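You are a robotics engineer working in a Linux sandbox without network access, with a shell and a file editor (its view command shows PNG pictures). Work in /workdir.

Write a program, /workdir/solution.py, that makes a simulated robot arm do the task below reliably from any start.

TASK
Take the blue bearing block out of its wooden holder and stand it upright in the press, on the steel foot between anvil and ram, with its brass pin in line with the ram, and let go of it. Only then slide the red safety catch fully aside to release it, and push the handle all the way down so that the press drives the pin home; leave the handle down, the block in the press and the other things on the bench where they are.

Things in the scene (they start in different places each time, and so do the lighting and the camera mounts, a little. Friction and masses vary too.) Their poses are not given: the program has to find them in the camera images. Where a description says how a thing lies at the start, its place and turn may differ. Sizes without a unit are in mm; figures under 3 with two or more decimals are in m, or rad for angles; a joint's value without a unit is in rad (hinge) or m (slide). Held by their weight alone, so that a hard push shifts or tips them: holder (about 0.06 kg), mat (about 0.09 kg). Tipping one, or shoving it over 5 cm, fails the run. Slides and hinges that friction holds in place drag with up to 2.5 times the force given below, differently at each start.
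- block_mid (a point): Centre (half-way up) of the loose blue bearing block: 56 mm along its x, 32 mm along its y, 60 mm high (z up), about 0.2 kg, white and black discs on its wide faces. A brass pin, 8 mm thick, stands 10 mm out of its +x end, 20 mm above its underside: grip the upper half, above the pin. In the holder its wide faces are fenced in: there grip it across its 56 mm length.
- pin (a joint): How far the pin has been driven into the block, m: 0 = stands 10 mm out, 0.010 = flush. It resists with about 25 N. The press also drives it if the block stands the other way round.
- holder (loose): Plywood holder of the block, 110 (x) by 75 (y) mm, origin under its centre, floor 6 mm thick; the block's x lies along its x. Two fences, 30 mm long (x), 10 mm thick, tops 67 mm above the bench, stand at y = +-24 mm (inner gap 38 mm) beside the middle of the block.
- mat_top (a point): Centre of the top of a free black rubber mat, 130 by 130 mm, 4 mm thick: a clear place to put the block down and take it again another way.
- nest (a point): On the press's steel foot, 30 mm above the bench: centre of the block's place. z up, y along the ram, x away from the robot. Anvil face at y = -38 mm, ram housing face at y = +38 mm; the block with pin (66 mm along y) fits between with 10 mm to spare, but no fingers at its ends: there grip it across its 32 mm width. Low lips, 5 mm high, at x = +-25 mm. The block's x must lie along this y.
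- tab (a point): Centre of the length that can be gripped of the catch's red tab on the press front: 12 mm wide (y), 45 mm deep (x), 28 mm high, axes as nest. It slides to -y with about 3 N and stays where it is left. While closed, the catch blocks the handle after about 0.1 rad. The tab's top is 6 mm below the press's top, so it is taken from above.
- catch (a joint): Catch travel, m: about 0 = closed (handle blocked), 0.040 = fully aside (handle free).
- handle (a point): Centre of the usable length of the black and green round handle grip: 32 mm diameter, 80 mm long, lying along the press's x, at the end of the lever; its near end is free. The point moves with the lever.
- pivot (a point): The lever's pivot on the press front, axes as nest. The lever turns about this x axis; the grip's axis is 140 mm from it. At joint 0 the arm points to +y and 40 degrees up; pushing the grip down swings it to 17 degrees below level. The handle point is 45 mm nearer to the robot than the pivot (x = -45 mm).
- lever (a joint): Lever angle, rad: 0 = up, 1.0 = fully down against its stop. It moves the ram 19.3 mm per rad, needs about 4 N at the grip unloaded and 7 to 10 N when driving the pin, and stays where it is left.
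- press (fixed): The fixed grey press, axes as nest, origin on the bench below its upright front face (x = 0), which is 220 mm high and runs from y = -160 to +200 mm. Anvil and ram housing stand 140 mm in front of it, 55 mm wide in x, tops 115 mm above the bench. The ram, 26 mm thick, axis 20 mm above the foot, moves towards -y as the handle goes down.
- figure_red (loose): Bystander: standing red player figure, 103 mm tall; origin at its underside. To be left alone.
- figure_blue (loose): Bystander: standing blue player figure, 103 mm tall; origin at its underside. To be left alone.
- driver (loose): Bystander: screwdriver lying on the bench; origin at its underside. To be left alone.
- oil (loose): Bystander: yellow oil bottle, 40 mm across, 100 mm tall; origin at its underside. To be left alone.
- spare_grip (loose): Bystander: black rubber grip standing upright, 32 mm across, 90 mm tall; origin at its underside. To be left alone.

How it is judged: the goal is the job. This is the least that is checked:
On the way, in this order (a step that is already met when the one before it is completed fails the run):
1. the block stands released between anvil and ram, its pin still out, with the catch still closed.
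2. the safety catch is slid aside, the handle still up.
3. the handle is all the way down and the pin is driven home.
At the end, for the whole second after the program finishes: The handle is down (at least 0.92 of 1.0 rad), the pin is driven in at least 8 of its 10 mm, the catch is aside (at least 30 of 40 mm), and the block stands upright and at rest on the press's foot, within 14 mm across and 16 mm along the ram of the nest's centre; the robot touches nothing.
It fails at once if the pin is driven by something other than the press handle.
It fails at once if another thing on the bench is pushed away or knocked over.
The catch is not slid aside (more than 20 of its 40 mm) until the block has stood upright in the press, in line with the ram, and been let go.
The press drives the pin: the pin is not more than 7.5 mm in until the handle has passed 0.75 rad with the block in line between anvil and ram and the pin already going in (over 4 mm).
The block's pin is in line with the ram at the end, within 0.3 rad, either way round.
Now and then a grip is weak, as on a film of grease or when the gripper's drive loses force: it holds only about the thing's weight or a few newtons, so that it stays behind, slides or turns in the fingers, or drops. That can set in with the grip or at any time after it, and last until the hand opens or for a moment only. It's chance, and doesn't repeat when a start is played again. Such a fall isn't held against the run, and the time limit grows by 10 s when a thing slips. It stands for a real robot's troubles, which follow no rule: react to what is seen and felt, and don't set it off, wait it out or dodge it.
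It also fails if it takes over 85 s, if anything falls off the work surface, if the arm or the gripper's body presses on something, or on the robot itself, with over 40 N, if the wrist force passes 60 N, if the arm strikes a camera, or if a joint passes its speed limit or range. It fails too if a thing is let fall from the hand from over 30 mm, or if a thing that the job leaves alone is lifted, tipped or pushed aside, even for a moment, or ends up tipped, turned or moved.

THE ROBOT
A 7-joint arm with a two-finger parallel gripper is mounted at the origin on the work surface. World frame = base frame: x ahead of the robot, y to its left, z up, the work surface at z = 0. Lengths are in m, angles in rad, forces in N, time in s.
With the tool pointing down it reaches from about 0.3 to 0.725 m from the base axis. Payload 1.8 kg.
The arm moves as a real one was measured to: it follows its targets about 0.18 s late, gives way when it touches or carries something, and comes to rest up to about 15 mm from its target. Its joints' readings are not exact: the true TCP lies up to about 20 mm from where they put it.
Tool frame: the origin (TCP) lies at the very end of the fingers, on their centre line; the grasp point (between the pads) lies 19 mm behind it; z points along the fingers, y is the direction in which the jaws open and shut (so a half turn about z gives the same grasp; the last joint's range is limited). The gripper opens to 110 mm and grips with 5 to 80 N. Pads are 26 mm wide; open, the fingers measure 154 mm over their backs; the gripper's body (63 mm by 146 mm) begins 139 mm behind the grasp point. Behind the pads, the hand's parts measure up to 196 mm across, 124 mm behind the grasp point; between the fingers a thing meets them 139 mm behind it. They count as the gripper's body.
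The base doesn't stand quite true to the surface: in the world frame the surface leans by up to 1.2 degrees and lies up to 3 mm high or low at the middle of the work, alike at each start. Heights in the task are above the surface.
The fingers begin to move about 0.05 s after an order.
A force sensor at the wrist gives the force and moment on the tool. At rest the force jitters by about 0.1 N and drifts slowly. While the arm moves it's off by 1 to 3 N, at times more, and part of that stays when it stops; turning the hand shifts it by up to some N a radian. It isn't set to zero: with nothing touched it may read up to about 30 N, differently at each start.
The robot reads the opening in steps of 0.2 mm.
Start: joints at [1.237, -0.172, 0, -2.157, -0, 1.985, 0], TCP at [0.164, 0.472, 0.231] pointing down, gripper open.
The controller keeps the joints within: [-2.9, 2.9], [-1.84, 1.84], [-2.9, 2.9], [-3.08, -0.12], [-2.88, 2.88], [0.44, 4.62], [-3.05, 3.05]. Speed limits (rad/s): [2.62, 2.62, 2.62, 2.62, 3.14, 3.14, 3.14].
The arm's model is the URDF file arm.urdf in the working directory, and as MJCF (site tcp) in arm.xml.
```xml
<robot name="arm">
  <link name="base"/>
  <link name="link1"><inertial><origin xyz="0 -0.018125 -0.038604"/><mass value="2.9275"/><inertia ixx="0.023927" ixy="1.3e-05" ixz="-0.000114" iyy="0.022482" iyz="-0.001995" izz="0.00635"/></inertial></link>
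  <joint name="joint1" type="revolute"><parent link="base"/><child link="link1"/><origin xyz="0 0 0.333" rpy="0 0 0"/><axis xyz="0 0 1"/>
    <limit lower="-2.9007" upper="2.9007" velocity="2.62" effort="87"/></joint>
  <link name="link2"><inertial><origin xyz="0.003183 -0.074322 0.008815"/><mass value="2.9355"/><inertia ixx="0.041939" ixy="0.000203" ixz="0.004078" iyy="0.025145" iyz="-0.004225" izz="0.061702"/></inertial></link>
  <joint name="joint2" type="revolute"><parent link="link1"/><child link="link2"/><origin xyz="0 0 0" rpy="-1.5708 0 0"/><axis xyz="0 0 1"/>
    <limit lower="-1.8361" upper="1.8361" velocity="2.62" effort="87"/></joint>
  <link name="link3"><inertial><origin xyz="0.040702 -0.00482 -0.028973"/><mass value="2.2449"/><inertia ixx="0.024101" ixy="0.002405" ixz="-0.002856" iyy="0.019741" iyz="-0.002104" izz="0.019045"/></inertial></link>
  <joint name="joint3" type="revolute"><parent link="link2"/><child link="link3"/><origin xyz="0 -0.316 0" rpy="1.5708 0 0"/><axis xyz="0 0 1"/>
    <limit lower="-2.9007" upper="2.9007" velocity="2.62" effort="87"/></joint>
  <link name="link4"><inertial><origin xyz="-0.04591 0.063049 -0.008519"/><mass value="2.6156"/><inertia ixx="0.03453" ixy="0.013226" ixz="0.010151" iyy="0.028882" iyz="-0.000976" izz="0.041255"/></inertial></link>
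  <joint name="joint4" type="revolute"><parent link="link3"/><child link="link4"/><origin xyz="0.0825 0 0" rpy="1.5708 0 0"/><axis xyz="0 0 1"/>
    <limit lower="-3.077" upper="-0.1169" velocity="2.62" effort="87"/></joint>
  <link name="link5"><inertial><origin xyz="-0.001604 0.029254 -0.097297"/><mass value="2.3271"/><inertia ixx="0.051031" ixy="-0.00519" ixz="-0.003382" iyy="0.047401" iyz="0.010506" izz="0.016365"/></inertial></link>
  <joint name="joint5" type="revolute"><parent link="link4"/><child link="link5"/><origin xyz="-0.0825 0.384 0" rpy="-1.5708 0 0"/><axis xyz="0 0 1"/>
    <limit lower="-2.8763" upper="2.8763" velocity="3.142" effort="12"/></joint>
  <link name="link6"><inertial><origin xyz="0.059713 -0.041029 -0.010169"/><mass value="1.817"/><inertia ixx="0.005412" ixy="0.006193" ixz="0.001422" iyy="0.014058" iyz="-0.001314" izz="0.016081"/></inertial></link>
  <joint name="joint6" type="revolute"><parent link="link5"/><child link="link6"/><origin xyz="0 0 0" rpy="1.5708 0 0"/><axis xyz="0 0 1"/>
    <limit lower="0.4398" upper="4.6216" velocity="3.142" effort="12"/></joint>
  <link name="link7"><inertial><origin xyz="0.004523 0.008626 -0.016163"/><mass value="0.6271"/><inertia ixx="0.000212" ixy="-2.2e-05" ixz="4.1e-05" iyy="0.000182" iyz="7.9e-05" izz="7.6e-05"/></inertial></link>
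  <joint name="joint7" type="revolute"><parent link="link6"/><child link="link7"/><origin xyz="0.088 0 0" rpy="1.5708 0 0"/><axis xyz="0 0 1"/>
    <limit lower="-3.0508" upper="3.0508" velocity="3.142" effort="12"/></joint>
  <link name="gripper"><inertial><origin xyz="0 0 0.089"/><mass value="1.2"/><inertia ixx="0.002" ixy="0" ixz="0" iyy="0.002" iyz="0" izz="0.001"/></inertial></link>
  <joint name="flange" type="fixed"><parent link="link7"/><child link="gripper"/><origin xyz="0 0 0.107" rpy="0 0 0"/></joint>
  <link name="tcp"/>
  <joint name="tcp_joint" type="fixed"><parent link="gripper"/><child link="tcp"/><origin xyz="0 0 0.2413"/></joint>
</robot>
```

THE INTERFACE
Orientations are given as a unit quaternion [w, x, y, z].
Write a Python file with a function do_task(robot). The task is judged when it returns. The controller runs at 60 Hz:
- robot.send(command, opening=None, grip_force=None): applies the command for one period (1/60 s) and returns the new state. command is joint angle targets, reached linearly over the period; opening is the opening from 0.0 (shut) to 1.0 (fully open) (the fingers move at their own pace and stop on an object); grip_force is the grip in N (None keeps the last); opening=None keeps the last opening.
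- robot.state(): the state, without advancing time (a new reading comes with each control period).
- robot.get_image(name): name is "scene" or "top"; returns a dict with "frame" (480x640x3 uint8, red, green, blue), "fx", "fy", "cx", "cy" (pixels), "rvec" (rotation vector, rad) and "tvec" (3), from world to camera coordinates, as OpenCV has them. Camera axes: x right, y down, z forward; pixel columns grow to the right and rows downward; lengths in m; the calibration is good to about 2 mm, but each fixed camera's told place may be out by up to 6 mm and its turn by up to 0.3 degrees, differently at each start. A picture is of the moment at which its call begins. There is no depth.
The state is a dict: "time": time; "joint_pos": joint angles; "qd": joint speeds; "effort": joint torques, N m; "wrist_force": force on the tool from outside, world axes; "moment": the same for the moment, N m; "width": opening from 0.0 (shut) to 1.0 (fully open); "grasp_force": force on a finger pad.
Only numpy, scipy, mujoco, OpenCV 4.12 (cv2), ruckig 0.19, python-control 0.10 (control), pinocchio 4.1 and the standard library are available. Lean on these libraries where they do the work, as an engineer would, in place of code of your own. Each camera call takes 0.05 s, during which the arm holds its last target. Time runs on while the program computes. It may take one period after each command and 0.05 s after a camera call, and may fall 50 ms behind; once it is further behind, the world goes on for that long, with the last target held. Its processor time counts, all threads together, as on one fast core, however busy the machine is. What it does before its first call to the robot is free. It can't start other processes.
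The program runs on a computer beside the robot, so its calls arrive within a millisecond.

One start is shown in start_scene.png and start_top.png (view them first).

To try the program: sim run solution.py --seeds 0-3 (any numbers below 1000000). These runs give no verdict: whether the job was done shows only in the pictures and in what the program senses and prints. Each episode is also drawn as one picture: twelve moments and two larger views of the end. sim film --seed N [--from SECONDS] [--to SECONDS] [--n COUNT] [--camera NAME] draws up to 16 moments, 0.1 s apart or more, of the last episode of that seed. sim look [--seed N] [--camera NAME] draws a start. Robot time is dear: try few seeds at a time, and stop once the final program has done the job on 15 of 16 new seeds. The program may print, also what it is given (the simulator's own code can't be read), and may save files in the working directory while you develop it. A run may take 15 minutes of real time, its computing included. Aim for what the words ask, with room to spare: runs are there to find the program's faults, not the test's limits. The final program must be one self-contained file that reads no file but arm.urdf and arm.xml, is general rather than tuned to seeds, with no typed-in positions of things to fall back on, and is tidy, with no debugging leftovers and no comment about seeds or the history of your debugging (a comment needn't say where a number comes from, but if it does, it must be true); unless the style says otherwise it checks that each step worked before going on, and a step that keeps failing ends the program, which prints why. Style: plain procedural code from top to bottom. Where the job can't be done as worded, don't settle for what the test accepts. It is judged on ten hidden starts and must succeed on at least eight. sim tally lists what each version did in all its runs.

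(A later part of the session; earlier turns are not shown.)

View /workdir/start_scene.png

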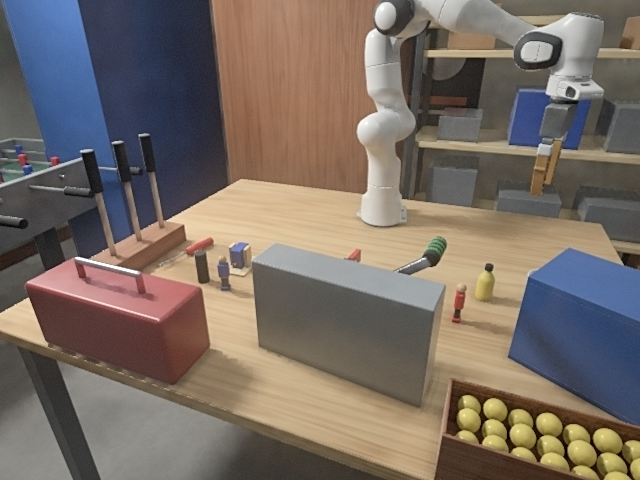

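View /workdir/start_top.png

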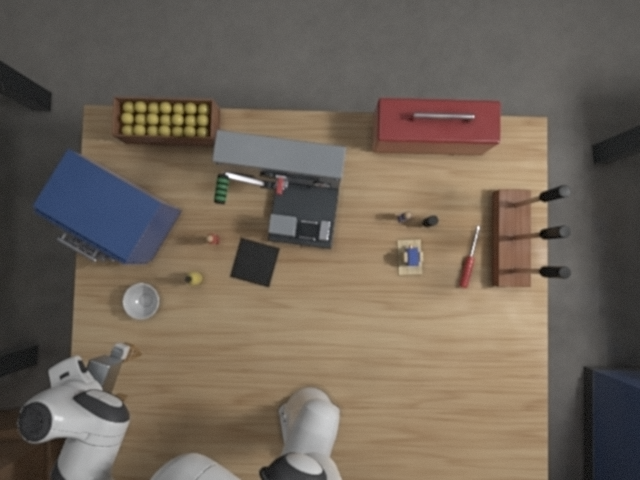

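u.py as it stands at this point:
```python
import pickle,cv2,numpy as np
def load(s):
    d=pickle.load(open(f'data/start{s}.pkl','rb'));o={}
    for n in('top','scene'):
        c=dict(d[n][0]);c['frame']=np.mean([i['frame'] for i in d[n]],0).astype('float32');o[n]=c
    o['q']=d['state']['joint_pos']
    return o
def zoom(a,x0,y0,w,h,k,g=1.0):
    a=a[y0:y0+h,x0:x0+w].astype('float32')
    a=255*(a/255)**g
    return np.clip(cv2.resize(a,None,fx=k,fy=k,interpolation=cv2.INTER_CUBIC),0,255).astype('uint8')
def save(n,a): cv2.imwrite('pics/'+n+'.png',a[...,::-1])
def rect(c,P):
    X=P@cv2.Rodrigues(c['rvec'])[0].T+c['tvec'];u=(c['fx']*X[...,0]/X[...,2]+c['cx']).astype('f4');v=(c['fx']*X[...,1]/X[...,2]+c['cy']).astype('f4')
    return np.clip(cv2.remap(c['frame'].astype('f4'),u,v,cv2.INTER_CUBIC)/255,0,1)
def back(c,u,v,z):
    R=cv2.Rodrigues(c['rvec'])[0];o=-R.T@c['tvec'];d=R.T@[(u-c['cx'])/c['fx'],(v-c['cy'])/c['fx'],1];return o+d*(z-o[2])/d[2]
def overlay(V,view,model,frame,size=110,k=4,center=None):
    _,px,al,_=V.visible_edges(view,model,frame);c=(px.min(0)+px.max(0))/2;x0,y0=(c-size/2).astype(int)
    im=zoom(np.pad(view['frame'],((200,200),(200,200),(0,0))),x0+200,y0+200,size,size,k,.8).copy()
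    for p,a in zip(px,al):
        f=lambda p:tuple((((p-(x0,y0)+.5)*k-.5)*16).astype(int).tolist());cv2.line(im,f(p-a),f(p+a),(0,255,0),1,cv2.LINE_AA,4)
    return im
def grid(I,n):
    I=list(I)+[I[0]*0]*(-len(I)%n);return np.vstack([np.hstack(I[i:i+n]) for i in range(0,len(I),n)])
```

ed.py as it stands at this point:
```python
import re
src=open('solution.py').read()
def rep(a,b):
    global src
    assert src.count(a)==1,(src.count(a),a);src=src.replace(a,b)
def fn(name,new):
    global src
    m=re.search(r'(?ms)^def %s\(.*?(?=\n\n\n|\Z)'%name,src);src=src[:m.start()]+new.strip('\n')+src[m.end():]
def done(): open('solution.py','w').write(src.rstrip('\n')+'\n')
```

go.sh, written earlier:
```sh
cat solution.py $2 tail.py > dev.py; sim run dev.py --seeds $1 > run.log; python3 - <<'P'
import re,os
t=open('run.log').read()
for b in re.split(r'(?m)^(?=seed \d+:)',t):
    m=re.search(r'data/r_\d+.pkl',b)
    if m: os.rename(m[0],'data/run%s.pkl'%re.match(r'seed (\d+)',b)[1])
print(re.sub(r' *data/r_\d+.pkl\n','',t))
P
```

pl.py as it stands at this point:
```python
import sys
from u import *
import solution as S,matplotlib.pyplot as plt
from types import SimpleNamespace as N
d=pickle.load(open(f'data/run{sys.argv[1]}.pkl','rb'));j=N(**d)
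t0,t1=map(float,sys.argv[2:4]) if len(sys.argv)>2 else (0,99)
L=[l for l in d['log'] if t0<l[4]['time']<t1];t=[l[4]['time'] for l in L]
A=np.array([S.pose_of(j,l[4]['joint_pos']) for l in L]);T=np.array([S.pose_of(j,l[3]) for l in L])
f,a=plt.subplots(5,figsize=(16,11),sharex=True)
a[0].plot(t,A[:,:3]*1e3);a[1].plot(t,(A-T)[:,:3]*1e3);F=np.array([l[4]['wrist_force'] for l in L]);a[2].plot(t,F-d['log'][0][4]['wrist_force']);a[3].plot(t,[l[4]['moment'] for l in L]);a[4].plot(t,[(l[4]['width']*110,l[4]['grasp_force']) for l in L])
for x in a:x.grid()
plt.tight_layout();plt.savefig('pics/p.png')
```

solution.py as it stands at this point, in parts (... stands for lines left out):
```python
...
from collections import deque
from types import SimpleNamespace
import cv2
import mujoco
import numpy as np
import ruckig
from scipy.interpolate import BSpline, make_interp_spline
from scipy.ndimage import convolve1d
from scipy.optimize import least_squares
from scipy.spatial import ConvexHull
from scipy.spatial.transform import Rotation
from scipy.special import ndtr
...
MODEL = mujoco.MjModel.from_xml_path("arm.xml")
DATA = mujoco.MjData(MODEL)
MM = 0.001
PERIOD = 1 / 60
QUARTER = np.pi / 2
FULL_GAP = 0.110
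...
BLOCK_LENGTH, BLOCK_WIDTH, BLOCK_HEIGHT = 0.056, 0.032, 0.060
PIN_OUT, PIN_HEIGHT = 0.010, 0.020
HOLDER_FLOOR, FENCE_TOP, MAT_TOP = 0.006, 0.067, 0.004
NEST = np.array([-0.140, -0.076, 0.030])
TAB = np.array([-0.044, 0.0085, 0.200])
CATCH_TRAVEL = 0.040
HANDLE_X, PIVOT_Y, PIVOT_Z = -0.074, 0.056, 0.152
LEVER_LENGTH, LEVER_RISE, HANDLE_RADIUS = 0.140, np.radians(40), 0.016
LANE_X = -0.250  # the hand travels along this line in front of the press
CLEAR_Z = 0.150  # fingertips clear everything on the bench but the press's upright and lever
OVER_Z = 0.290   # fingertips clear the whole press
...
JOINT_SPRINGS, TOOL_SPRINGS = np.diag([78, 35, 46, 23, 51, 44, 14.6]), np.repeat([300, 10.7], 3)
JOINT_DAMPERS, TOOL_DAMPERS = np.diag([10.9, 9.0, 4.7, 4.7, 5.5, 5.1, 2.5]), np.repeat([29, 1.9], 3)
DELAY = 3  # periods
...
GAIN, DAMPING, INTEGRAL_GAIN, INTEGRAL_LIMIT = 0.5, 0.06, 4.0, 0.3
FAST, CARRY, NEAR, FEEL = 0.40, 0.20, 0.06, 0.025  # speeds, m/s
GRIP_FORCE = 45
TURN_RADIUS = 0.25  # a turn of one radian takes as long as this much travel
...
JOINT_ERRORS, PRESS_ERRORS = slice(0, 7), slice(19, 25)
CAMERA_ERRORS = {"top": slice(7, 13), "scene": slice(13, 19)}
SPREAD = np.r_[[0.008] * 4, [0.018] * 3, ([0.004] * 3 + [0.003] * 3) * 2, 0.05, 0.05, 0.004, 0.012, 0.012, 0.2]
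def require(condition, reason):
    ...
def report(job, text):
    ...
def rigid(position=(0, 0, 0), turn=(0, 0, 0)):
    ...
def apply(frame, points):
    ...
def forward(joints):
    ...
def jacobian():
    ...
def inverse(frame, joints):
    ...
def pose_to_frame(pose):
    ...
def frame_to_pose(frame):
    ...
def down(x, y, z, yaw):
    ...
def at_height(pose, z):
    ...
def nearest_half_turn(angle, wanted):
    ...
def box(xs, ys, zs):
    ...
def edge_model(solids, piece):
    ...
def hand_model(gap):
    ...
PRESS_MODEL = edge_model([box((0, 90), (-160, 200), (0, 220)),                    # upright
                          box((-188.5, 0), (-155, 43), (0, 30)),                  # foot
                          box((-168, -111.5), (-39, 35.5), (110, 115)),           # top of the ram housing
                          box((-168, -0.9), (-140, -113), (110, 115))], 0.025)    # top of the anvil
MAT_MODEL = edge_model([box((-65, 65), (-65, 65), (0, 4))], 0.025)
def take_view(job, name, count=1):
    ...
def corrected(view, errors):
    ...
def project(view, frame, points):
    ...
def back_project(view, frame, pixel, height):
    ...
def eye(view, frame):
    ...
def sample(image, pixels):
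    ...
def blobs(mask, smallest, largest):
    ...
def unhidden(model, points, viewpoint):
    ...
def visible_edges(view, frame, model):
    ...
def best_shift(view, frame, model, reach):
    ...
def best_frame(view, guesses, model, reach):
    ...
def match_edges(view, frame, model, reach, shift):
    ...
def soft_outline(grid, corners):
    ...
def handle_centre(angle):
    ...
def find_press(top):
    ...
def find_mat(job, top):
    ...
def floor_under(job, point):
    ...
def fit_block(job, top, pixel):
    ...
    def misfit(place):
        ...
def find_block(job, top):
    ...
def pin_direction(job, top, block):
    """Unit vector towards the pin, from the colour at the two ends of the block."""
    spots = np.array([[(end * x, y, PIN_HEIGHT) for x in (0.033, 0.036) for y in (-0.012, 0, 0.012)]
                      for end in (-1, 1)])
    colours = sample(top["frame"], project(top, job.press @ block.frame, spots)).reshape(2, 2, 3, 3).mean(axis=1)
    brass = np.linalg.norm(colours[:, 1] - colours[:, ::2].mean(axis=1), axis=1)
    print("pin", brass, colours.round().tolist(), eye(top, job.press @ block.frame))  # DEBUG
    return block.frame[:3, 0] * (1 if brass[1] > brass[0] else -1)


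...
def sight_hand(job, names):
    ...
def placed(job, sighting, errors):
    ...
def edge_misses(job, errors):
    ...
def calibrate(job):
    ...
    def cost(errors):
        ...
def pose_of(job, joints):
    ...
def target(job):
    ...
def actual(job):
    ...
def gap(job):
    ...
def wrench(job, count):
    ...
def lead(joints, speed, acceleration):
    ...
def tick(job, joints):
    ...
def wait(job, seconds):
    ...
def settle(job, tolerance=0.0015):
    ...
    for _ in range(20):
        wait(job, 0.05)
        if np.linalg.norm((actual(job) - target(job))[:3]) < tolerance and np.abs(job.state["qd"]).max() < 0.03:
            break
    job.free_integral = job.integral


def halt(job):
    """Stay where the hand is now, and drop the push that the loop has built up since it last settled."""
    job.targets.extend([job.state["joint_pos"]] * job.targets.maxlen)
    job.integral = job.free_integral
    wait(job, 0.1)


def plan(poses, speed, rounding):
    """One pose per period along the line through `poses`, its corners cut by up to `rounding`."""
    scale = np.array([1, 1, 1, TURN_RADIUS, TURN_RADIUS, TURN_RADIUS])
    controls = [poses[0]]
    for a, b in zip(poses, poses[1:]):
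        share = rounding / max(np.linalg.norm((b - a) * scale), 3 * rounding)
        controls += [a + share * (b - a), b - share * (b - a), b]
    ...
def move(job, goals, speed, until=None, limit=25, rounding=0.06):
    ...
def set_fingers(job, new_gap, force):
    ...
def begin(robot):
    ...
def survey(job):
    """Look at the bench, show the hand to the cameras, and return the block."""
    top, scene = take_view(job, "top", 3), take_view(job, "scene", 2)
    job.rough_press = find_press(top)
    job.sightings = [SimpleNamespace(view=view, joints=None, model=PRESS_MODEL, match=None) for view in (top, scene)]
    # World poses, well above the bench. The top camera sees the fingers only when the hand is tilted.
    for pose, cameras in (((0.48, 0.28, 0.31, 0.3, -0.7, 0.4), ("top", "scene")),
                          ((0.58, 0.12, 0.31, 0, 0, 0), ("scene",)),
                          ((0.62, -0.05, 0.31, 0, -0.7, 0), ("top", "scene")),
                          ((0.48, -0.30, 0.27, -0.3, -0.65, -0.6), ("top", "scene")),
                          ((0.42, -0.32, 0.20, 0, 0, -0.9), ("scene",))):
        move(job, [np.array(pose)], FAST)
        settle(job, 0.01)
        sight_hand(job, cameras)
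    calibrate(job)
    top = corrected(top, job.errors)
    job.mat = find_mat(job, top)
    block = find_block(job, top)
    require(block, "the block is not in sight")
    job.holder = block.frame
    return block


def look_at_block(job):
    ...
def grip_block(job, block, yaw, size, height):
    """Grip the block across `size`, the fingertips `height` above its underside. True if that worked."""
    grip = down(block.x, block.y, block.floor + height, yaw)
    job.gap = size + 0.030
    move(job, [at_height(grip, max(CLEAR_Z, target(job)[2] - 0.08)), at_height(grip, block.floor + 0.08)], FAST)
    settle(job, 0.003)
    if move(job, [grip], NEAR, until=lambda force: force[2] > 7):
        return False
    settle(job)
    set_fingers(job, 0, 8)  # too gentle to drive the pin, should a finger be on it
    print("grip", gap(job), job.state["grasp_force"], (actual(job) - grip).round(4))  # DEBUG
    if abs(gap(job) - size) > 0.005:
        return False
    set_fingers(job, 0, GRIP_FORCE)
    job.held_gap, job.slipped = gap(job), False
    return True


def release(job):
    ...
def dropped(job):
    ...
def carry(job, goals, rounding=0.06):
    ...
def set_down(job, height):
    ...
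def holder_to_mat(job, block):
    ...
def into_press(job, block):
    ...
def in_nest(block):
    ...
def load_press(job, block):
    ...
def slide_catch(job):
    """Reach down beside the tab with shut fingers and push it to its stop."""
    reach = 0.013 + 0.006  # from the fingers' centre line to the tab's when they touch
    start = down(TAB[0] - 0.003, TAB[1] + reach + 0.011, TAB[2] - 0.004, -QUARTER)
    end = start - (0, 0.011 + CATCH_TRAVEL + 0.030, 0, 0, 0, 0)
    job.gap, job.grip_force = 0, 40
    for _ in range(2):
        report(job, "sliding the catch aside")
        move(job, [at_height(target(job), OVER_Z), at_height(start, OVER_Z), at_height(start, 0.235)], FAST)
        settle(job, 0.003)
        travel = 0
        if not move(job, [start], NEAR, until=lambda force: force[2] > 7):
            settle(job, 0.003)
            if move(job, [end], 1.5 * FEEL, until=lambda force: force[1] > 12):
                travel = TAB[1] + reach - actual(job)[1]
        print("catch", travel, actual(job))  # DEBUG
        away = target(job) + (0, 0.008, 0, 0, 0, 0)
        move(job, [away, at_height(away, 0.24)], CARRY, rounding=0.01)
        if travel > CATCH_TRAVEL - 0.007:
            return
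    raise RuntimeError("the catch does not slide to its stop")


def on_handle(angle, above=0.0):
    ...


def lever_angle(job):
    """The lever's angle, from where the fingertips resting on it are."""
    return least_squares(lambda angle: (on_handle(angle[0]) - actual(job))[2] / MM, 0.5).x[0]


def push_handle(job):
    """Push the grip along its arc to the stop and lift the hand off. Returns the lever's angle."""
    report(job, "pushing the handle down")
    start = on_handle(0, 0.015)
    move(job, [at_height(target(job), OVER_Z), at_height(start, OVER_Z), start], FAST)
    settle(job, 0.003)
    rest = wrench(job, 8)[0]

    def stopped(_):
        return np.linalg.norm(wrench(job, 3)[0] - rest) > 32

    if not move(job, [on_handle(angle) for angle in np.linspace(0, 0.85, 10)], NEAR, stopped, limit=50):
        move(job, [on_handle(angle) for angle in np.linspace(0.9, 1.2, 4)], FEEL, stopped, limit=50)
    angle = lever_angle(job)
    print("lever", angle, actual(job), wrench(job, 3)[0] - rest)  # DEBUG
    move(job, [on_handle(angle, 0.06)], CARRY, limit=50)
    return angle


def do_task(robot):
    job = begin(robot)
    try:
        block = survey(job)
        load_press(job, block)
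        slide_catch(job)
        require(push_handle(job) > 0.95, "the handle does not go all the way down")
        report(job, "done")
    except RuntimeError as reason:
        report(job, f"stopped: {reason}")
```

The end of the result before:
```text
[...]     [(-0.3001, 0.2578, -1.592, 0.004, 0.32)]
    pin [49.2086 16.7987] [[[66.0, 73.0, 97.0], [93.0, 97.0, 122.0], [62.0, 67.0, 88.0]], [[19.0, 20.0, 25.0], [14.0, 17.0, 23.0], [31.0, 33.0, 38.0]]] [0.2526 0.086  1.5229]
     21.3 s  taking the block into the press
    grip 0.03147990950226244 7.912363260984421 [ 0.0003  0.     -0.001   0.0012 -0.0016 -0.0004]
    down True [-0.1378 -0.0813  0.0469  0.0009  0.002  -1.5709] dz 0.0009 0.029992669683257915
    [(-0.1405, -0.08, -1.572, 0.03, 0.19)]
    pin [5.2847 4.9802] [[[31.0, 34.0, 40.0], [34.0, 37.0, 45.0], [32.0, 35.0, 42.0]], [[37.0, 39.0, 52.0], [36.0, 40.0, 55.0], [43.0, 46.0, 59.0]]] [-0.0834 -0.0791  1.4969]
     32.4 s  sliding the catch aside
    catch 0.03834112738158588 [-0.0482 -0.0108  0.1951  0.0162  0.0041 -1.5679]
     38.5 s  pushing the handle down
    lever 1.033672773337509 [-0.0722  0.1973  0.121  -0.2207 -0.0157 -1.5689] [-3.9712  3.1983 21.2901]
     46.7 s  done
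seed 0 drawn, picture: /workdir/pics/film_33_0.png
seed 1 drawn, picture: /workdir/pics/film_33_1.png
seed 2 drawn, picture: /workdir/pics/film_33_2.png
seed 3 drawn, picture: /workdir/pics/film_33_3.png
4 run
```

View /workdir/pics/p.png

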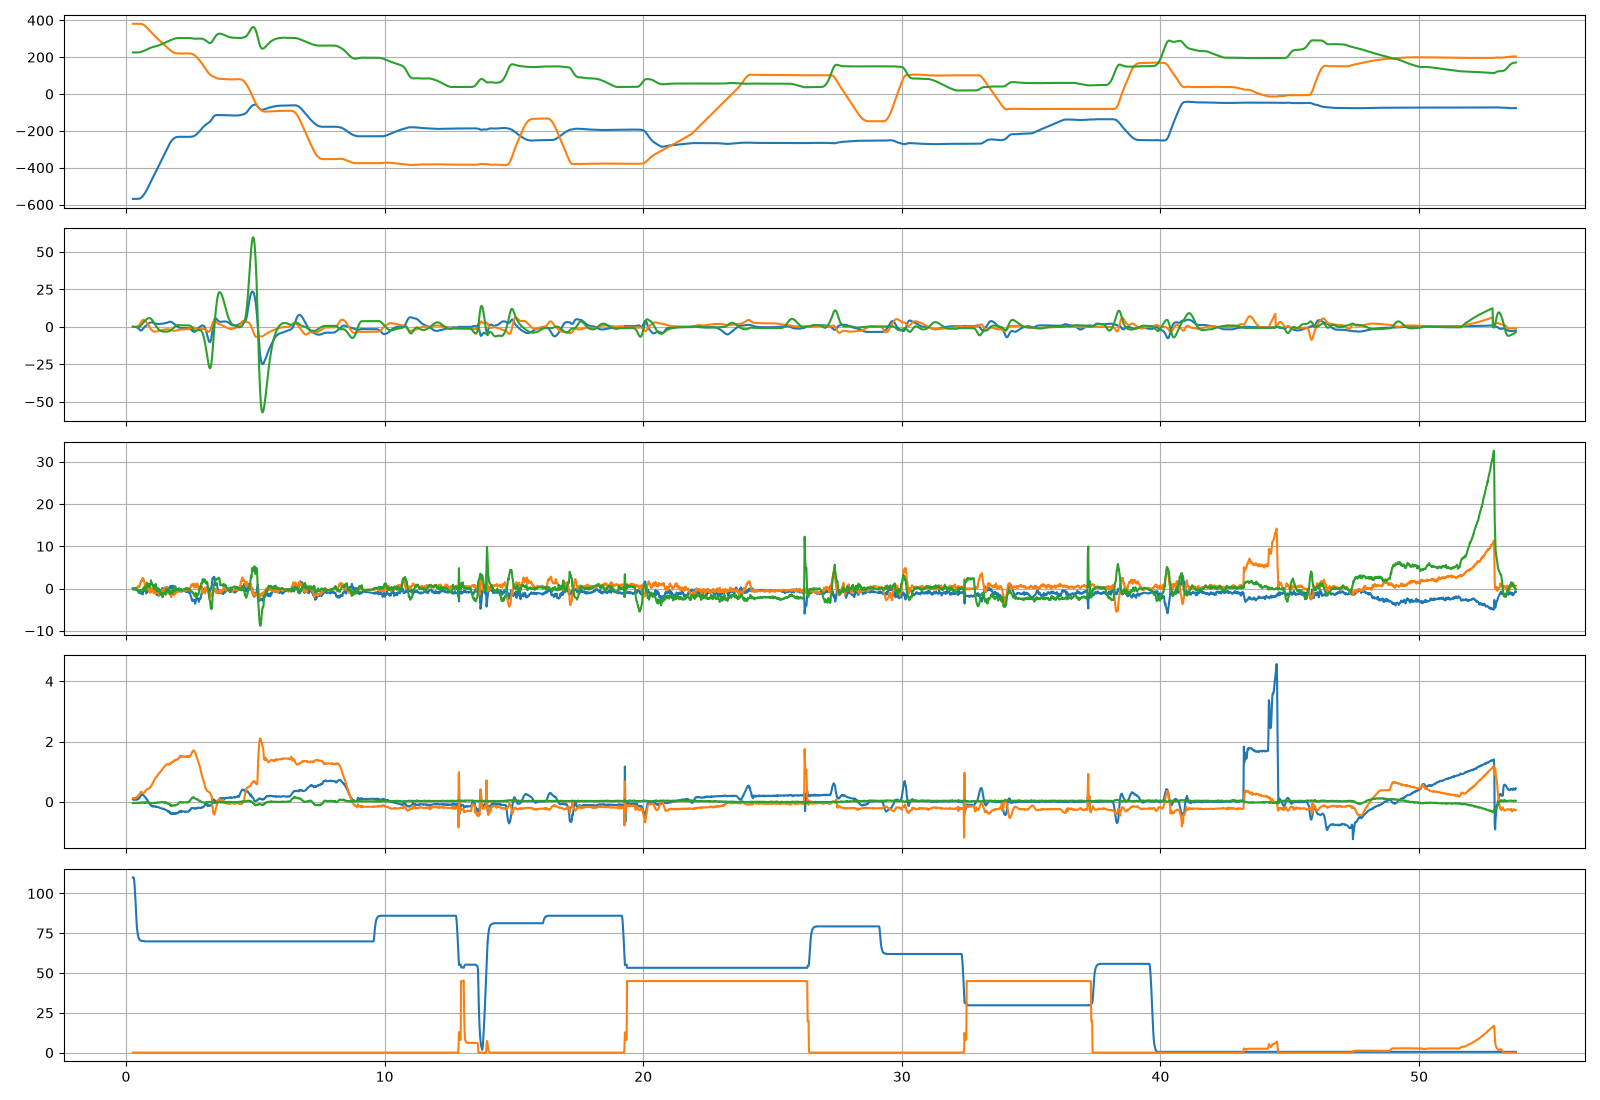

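```bash
cd /workdir; cat > lev.py <<'E'
import sys
from u import *
import solution as S,matplotlib.pyplot as plt
from types import SimpleNamespace as N
f,a=plt.subplots(1,figsize=(14,6))
for k in sys.argv[1:]:
    d=pickle.load(open(f'data/run{k}.pkl','rb'));j=N(**d);L=d['log'][-420:];A=[]
    for l in L: j.state=l[4];A.append(S.lever_angle(j))
    F=np.array([l[4]['wrist_force'] for l in L]);a.plot(A,np.linalg.norm(F-F[-1],axis=1),label=k)
a.grid();a.legend();plt.tight_layout();plt.savefig('pics/p.png')
E
python3 lev.py 0 1 2 3
```

View /workdir/pics/p.png

View /workdir/pics/film_33_2.png

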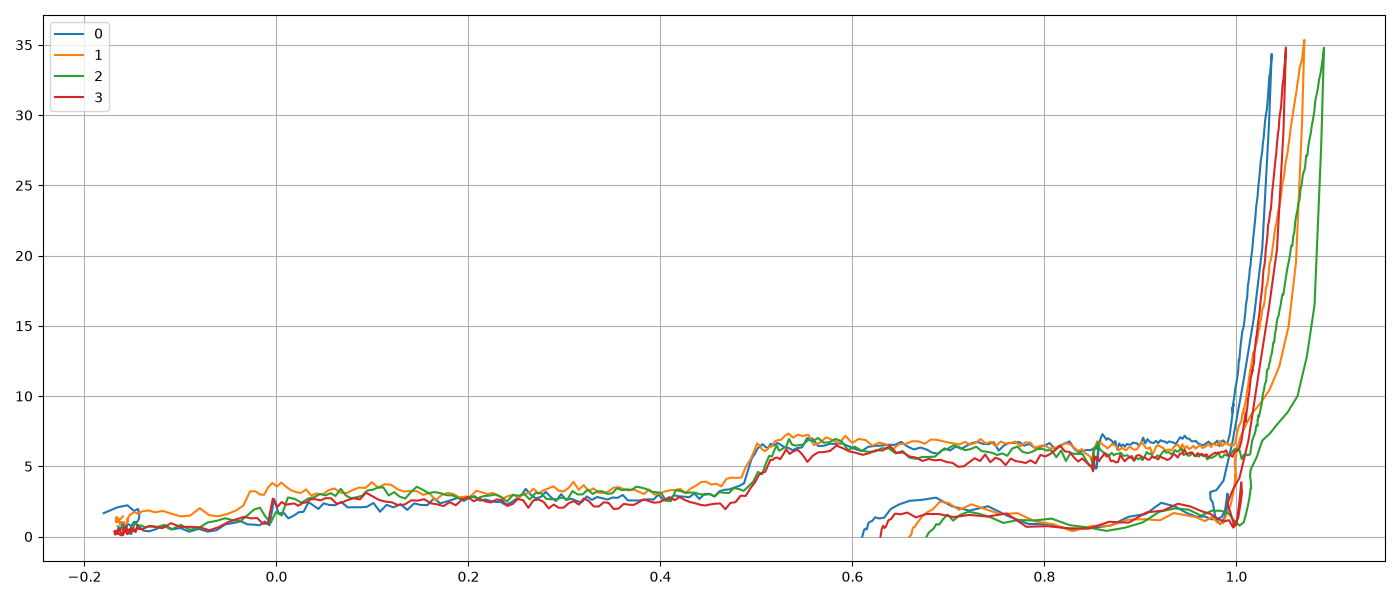

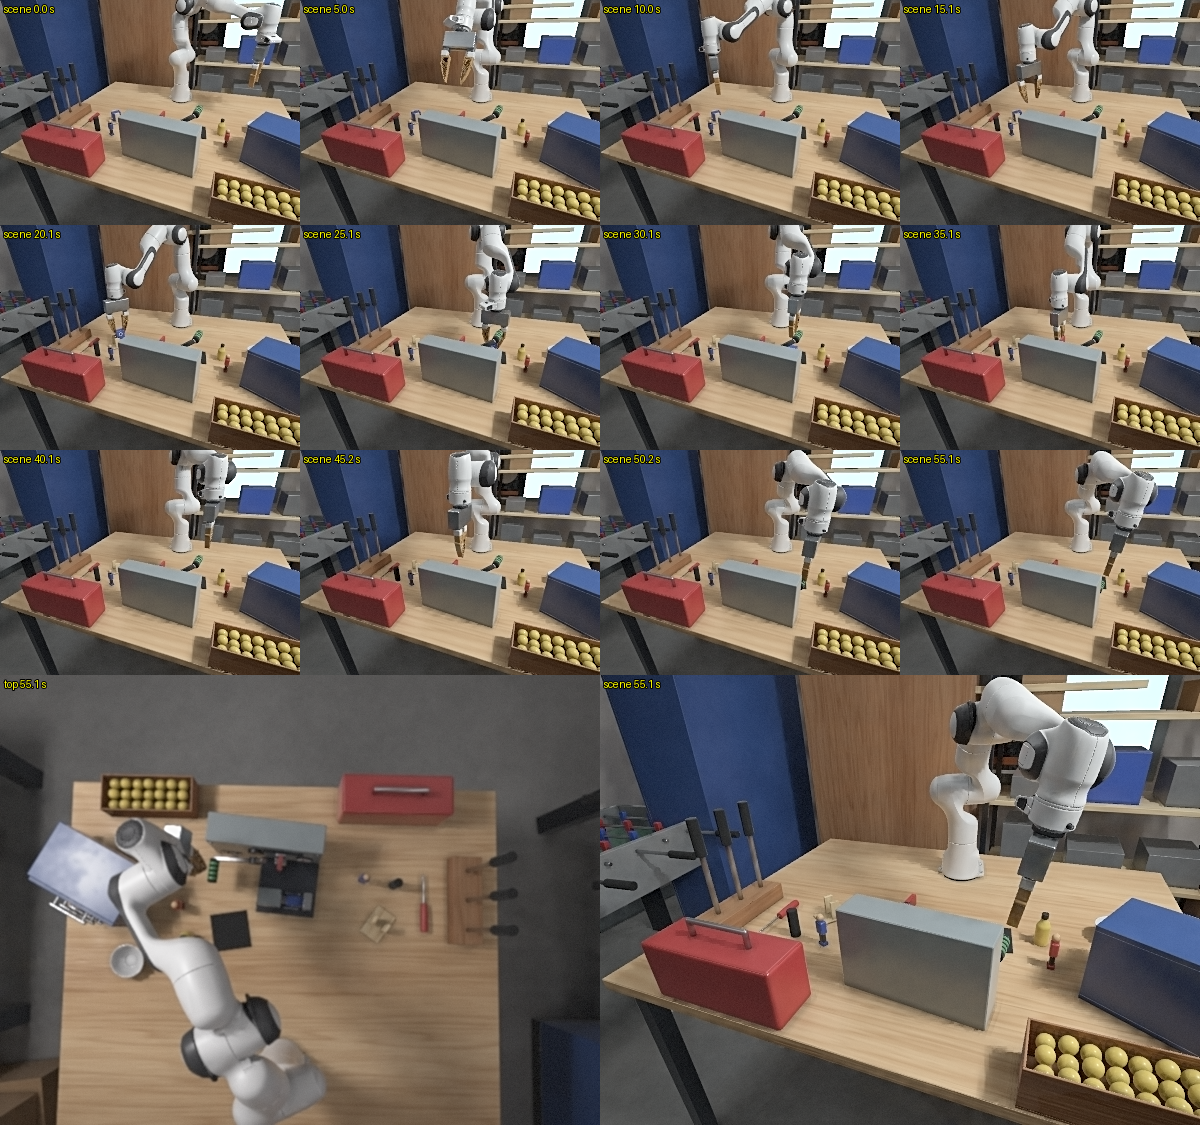

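```bash
cd /workdir; python3 - <<'E'
from ed import *
rep('(0.48, 0.28, 0.31, 0.3, -0.7, 0.4)','(0.52, 0.30, 0.33, 0.3, -0.7, 0.4)')
rep('(0.58, 0.12, 0.31, 0, 0, 0)','(0.46, 0.10, 0.29, 0, 0, 0)')
rep('(0.62, -0.05, 0.31, 0, -0.7, 0)','(0.64, -0.05, 0.33, 0, -0.7, 0)')
fn('halt','''
def halt(job):
    """Stop as soon as the arm can, and drop the push that the loop has built up since it last settled."""
    job.integral = job.free_integral
    joints, speed = job.state["joint_pos"], job.state["qd"]
    job.targets.extend(joints + k * PERIOD * speed for k in range(-1, DELAY))
    for share in np.linspace(0.9, 0, 10):
        tick(job, job.targets[-1] + share * PERIOD * speed)
''')
fn('push_handle','''
def push_handle(job):
    """Push the grip along its arc until the stop is felt, and lift the hand off."""
    start = on_handle(0, 0.015)
    for _ in range(2):
        report(job, "pushing the handle down")
        move(job, [at_height(target(job), OVER_Z), at_height(start, OVER_Z), start], FAST)
        settle(job, 0.003)
        jammed = move(job, [on_handle(angle) for angle in np.linspace(0, 0.85, 10)], NEAR,
                      until=lambda force: np.linalg.norm(force) > 30, limit=40)
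        at_stop = not jammed and move(job, [on_handle(angle) for angle in np.linspace(0.9, 1.2, 4)], FEEL,
                                      until=lambda force: force[2] > 14)
        angle = lever_angle(job)
        move(job, [on_handle(angle, 0.06)], CARRY, limit=40)
        if at_stop and angle > 0.96:
            report(job, f"the handle is on its stop, at {angle:.2f} rad")
            return
    raise RuntimeError(f"the handle does not reach its stop (hand at {angle:.2f} rad)")
''')
rep('''        require(push_handle(job) > 0.95, "the handle does not go all the way down")
''','''        push_handle(job)
        settle(job, 0.01)
        block = find_block(job, take_view(job, "top", 3))
        require(block and in_nest(block), "after pressing, the block is not seen in the nest")
''')
rep('    print("pin", brass, colours.round().tolist(), eye(top, job.press @ block.frame))  # DEBUG','    print("pin", brass)  # DEBUG')
rep(''', job.state["grasp_force"], (actual(job) - grip).round(4))''',')')
done()
E
bash go.sh 4-15 | grep -v -e 'cal \[' -e ' grip 0.0[35]' -e drawn -e 'pushing the' -e 'sliding the'
```

```text
seed 4: ran (48.22 s, 0.35 s of it while the program computed)
  peaks (forces smoothed over 0.04 s; joint_speed as a share of its limit): {'wrist_N': 20.06, 'joint_speed': 0.51}
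  printed:
    [(-0.2333, -0.4589, -0.431, 0.006, 0.21)]
      8.8 s  taking the block from the holder to the mat
    down True [-0.2562  0.1348  0.0411 -0.0016  0.0034 -0.0006] dz 0.0041 0.054284253393665154
    [(-0.2578, 0.1384, -1.629, 0.004, 0.2)]
    pin [10.6517  4.5824]
     21.4 s  taking the block into the press
    down True [-0.1365 -0.0809  0.0441  0.0001 -0.0008 -1.5707] dz -0.0019 0.029744796380090494
    [(-0.1373, -0.0832, -1.555, 0.03, 0.19)]
    pin [51.3616  1.6932]
    catch 0.037694732745773826 [-0.0459 -0.0102  0.1949  0.0255 -0.005  -1.5683]
     46.5 s  the handle is on its stop, at 0.97 rad
    [(-0.1373, -0.0843, -1.567, 0.03, 0.18), (-0.6813, -1.0241, 0.395, 0.0, 0.63)]
     46.7 s  done
seed 5: ran (48.88 s, 0.27 s of it while the program computed)
  peaks (forces smoothed over 0.04 s; joint_speed as a share of its limit): {'wrist_N': 20.62, 'joint_speed': 0.52}
  printed:
    [(-0.2119, -0.3344, -0.613, 0.006, 0.16)]
      8.8 s  taking the block from the holder to the mat
    down True [-0.3134  0.2192  0.0362 -0.0013  0.0021  0.0007] dz -0.0008 0.054036380090497736
    [(-0.3161, 0.2212, -1.54, 0.004, 0.24)]
    pin [47.3197 13.4517]
     21.6 s  taking the block into the press
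    down True [-0.1369 -0.0804  0.0459  0.0024 -0.     -1.5718] dz -0.0001 0.029744796380090494
    [(-0.1365, -0.0821, -1.564, 0.03, 0.19)]
    pin [48.6764  7.6693]
    catch 0.0378163275089755 [-0.0458 -0.0103  0.1951  0.0245 -0.0022 -1.5689]
     47.2 s  the handle is on its stop, at 0.99 rad
    [(-0.1369, -0.0852, -1.576, 0.03, 0.2)]
     47.4 s  done
seed 6: ran (75.56 s, 0.41 s of it while the program computed)
  peaks (forces smoothed over 0.04 s; joint_speed as a share of its limit): {'wrist_N': 38.87, 'joint_speed': 0.57}
  printed:
    [(-0.1076, -0.3042, -0.164, 0.006, 0.22)]
      8.8 s  taking the block from the holder to the mat
    down True [-0.2669  0.1833  0.0391 -0.0018  0.0029  0.0007] dz 0.0021 0.05378850678733031
    [(-0.27, 0.1859, -1.629, 0.004, 0.19)]
    pin [27.9386  2.4391]
     21.1 s  taking the block into the press
     25.1 s  the block slips in the fingers
    down True [-0.2493 -0.0806  0.0249  0.0023 -0.0022 -1.5736] dz 0.0089 0.029744796380090494
    [(-0.2504, -0.0798, -1.584, 0.0, 0.19)]
    pin [57.1491  6.6587]
     32.2 s  taking the block into the press
     36.4 s  the block slips in the fingers
    down True [-0.2487 -0.0812  0.0209  0.0005 -0.0014 -1.5711] dz 0.0049 0.029744796380090494
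    [(-0.2496, -0.0815, -1.562, 0.0, 0.19)]
    pin [3.559  4.8345]
     42.5 s  taking the block into the press
     49.1 s  the block touched the press on its way in 0.09632948732978555 [-0.1697 -0.0706  0.0558  0.0007  0.0326 -1.5687]
    down True [-0.1388 -0.0766  0.0605 -0.0009 -0.0001 -1.5667] dz 0.0145 0.029744796380090494
    [(-0.1388, -0.0846, -1.524, 0.03, 0.25)]
    pin [5.9347 2.0532]
    catch 0.03878582469572235 [-0.0463 -0.0113  0.1946  0.0147 -0.002  -1.5669]
     74.1 s  stopped: the handle does not reach its stop (hand at 0.76 rad)
seed 7: ran (46.06 s, 0.34 s of it while the program computed)
  peaks (forces smoothed over 0.04 s; joint_speed as a share of its limit): {'wrist_N': 20.66, 'joint_speed': 0.51}
  printed:
    [(-0.2339, -0.3495, 0.488, 0.006, 0.19)]
      8.8 s  taking the block from the holder to the mat
    down True [-0.3058  0.0861  0.0378 -0.0004  0.0037 -0.0004] dz 0.0008 0.053540633484162894
    [(-0.3061, 0.0866, -1.585, 0.004, 0.17)]
    pin [41.7447  1.9197]
     19.8 s  taking the block into the press
    down True [-0.1374 -0.0807  0.0478 -0.0007  0.0015 -1.5721] dz 0.0018 0.029992669683257915
    [(-0.137, -0.0797, -1.547, 0.03, 0.16)]
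    pin [108.8647   3.26  ]
    catch 0.038813710808261986 [-0.0462 -0.0113  0.1943  0.0137 -0.0039 -1.5649]
     44.3 s  the handle is on its stop, at 1.00 rad
    [(-0.1376, -0.0859, -1.572, 0.03, 0.18)]
     44.5 s  done
seed 8: ran (47.33 s, 0.37 s of it while the program computed)
  peaks (forces smoothed over 0.04 s; joint_speed as a share of its limit): {'wrist_N': 21.45, 'joint_speed': 0.52}
  printed:
    [(-0.242, -0.3787, -0.244, 0.006, 0.27)]
      8.8 s  taking the block from the holder to the mat
    down True [-0.2669  0.1431  0.0395 -0.0019  0.0035  0.0023] dz 0.0025 0.053540633484162894
    [(-0.2704, 0.1445, -1.566, 0.004, 0.17)]
    pin [19.1916  6.4442]
     20.6 s  taking the block into the press
    down True [-0.1363 -0.0807  0.0445  0.0021 -0.0012 -1.5719] dz -0.0015 0.029744796380090494
    [(-0.1373, -0.0803, -1.558, 0.03, 0.22)]
    pin [32.381   3.5547]
    catch 0.038335620052846825 [-0.0459 -0.0108  0.1947  0.0187 -0.0007 -1.5682]
     45.6 s  the handle is on its stop, at 0.98 rad
    [(-0.1375, -0.0834, -1.54, 0.03, 0.27)]
     45.8 s  done
seed 9: ran (49.11 s, 0.28 s of it while the program computed)
  peaks (forces smoothed over 0.04 s; joint_speed as a share of its limit): {'wrist_N': 20.66, 'joint_speed': 0.51}
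  printed:
    [(-0.1834, -0.271, 0.567, 0.006, 0.18)]
      8.4 s  taking the block from the holder to the mat
    down True [-0.2333  0.216   0.037  -0.0007  0.0011 -0.0011] dz 0.0 0.05378850678733031
    [(-0.2352, 0.2174, -1.597, 0.004, 0.26)]
    pin [ 4.5094 10.7274]
     20.2 s  taking the block into the press
     27.9 s  the block touched the press on its way in 0.11164324807590784 [-0.1694 -0.0696  0.0564  0.0084  0.0292 -1.5709]
    down True [-0.1382 -0.076   0.045   0.0004  0.0046 -1.5709] dz -0.001 0.029744796380090494
    [(-0.1383, -0.0779, -1.551, 0.03, 0.19)]
    pin [25.4639  7.1706]
    catch 0.038003892905454154 [-0.0475 -0.0105  0.1954  0.0136 -0.004  -1.5667]
     47.5 s  the handle is on its stop, at 0.99 rad
    [(-0.1394, -0.0843, -1.551, 0.03, 0.22)]
     47.7 s  done
seed 10: ran (62.43 s, 0.4 s of it while the program computed)
  peaks (forces smoothed over 0.04 s; joint_speed as a share of its limit): {'wrist_N': 21.03, 'joint_speed': 0.51}
  printed:
    [(-0.2073, -0.398, 0.562, 0.006, 0.2)]
      8.8 s  taking the block from the holder to the mat
    down True [-0.2815  0.1421  0.0364 -0.0016  0.0015 -0.003 ] dz -0.0006 0.05378850678733031
    [(-0.2832, 0.1451, -1.61, 0.004, 0.19)]
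    pin [63.5128  5.3429]
     20.0 s  taking the block into the press
     24.0 s  the block slips in the fingers
    down True [-0.2501 -0.0811  0.0269  0.0006 -0.0016 -1.5692] dz 0.0109 0.029744796380090494
    [(-0.2504, -0.0799, -1.541, 0.0, 0.23)]
    pin [12.0145 42.3589]
     30.8 s  taking the block into the press
     37.7 s  the block touched the press on its way in 0.10803902670849058 [-0.1697 -0.0713  0.0562 -0.0001  0.0324 -1.5669]
     40.3 s  the block touched the press on its way in 0.13660860376172207 [-0.1694 -0.075   0.0564  0.0001  0.0273 -1.5703]
    down True [-0.1371 -0.0794  0.046  -0.0011  0.0007 -1.5701] dz -0.0 0.029744796380090494
    [(-0.1381, -0.0782, -1.598, 0.03, 0.27)]
    pin [2.1862 7.1004]
    catch 0.03828908272459239 [-0.046  -0.0108  0.1946  0.0156 -0.0037 -1.5663]
     60.7 s  the handle is on its stop, at 1.01 rad
    [(-0.1377, -0.0855, -1.574, 0.03, 0.25)]
     60.9 s  done
seed 11: ran (47.38 s, 0.35 s of it while the program computed)
  peaks (forces smoothed over 0.04 s; joint_speed as a share of its limit): {'wrist_N': 20.84, 'joint_speed': 0.56}
  printed:
    [(-0.119, -0.2732, -0.293, 0.006, 0.24)]
      8.8 s  taking the block from the holder to the mat
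    down True [-0.2265  0.163   0.039  -0.002   0.0029  0.0011] dz 0.002 0.054284253393665154
    [(-0.2308, 0.1647, -1.647, 0.004, 0.31)]
    pin [47.1174  3.4669]
     20.7 s  taking the block into the press
    down True [-0.1362 -0.0807  0.0438  0.0017 -0.0007 -1.5719] dz -0.0022 0.029744796380090494
    [(-0.137, -0.0808, -1.543, 0.03, 0.21)]
    pin [10.3505 15.0977]
    catch 0.03725832786210739 [-0.0469 -0.0098  0.1958  0.0238 -0.0012 -1.5695]
     45.8 s  the handle is on its stop, at 0.98 rad
    [(-0.1375, -0.0834, -1.558, 0.03, 0.23)]
     45.9 s  done
seed 12: ran (47.35 s, 0.32 s of it while the program computed)
  peaks (forces smoothed over 0.04 s; joint_speed as a share of its limit): {'wrist_N': 20.53, 'joint_speed': 0.55}
  printed:
    [(-0.21, -0.3485, -0.336, 0.006, 0.19)]
      8.8 s  taking the block from the holder to the mat
    down True [-0.2906  0.1077  0.0381  0.0023  0.0044 -0.0018] dz 0.0011 0.053540633484162894
    [(-0.2929, 0.1078, -1.592, 0.004, 0.2)]
    pin [34.4856  3.6896]
     21.0 s  taking the block into the press
    down True [-0.138  -0.081   0.0468 -0.0008  0.0027 -1.5701] dz 0.0008 0.029992669683257915
    [(-0.139, -0.0768, -1.557, 0.03, 0.23)]
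    pin [23.2101  2.6255]
    catch 0.038838396076588316 [-0.0455 -0.0113  0.1944  0.0156 -0.0038 -1.5654]
     45.7 s  the handle is on its stop, at 0.99 rad
    [(-0.1393, -0.0822, -1.553, 0.03, 0.29)]
     45.9 s  done
seed 13: ran (47.87 s, 0.3 s of it while the program computed)
  peaks (forces smoothed over 0.04 s; joint_speed as a share of its limit): {'wrist_N': 21.05, 'joint_speed': 0.51}
  printed:
    [(-0.2964, -0.3056, -0.634, 0.006, 0.18)]
      8.8 s  taking the block from the holder to the mat
    down True [-0.2559  0.1457  0.0371 -0.001   0.0013  0.0006] dz 0.0001 0.053540633484162894
    [(-0.2533, 0.1465, -1.58, 0.004, 0.15)]
    pin [68.0369  4.6768]
     21.1 s  taking the block into the press
    down True [-0.1377 -0.081   0.046   0.0003  0.002  -1.5709] dz 0.0 0.029992669683257915
    [(-0.1354, -0.0807, -1.57, 0.03, 0.16)]
    pin [ 2.8102 29.5547]
    catch 0.03727952185676796 [-0.0453 -0.0098  0.1947  0.0233 -0.0029 -1.5682]
     46.2 s  the handle is on its stop, at 1.00 rad
    [(-0.136, -0.0854, -1.542, 0.03, 0.22)]
     46.4 s  done
seed 14: ran (55.72 s, 0.3 s of it while the program computed)
  peaks (forces smoothed over 0.04 s; joint_speed as a share of its limit): {'wrist_N': 22.21, 'joint_speed': 0.51}
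  printed:
    [(-0.2283, -0.2855, 0.177, 0.006, 0.21)]
      8.9 s  taking the block from the holder to the mat
     12.3 s  the block slips in the fingers
    [(-0.2321, -0.286, 0.135, 0.006, 0.23)]
    pin [24.5015 33.2925]
     15.0 s  taking the block from the holder to the mat
    down True [-0.2076  0.2561  0.0398  0.0004  0.0023 -0.0057] dz 0.0028 0.05329276018099547
    [(-0.2079, 0.2582, -1.507, 0.004, 0.2)]
    pin [13.0076  4.1454]
     27.6 s  taking the block into the press
    down True [-0.1367 -0.0817  0.0456  0.0005  0.0004 -1.5711] dz -0.0004 0.029992669683257915
    [(-0.1373, -0.0827, -1.588, 0.03, 0.19)]
    pin [14.5077  3.2838]
    catch 0.03965999620034853 [-0.0494 -0.0122  0.1942  0.0176  0.0096 -1.5667]
     54.0 s  the handle is on its stop, at 1.05 rad
    [(-0.1373, -0.0849, -1.577, 0.03, 0.19)]
     54.3 s  done
seed 15: ran (48.31 s, 0.28 s of it while the program computed)
  peaks (forces smoothed over 0.04 s; joint_speed as a share of its limit): {'wrist_N': 20.03, 'joint_speed': 0.51}
  printed:
    [(-0.2077, -0.5352, -0.171, 0.006, 0.21)]
      8.8 s  taking the block from the holder to the mat
    down True [-0.2487  0.11    0.0412  0.0002  0.0052 -0.0027] dz 0.0042 0.05378850678733031
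    [(-0.2507, 0.113, -1.556, 0.004, 0.2)]
    pin [7.4089 3.3986]
     21.6 s  taking the block into the press
    down True [-0.1373 -0.0813  0.0459 -0.0017  0.0015 -1.5704] dz -0.0001 0.029992669683257915
    [(-0.1388, -0.0807, -1.564, 0.03, 0.22)]
    pin [2.7318 8.6081]
    catch 0.0387930045766913 [-0.0462 -0.0113  0.1941  0.0229 -0.0046 -1.5674]
     46.4 s  the handle is on its stop, at 0.98 rad
    [(-0.1389, -0.0827, -1.589, 0.03, 0.24)]
     46.9 s  done
12 run
```

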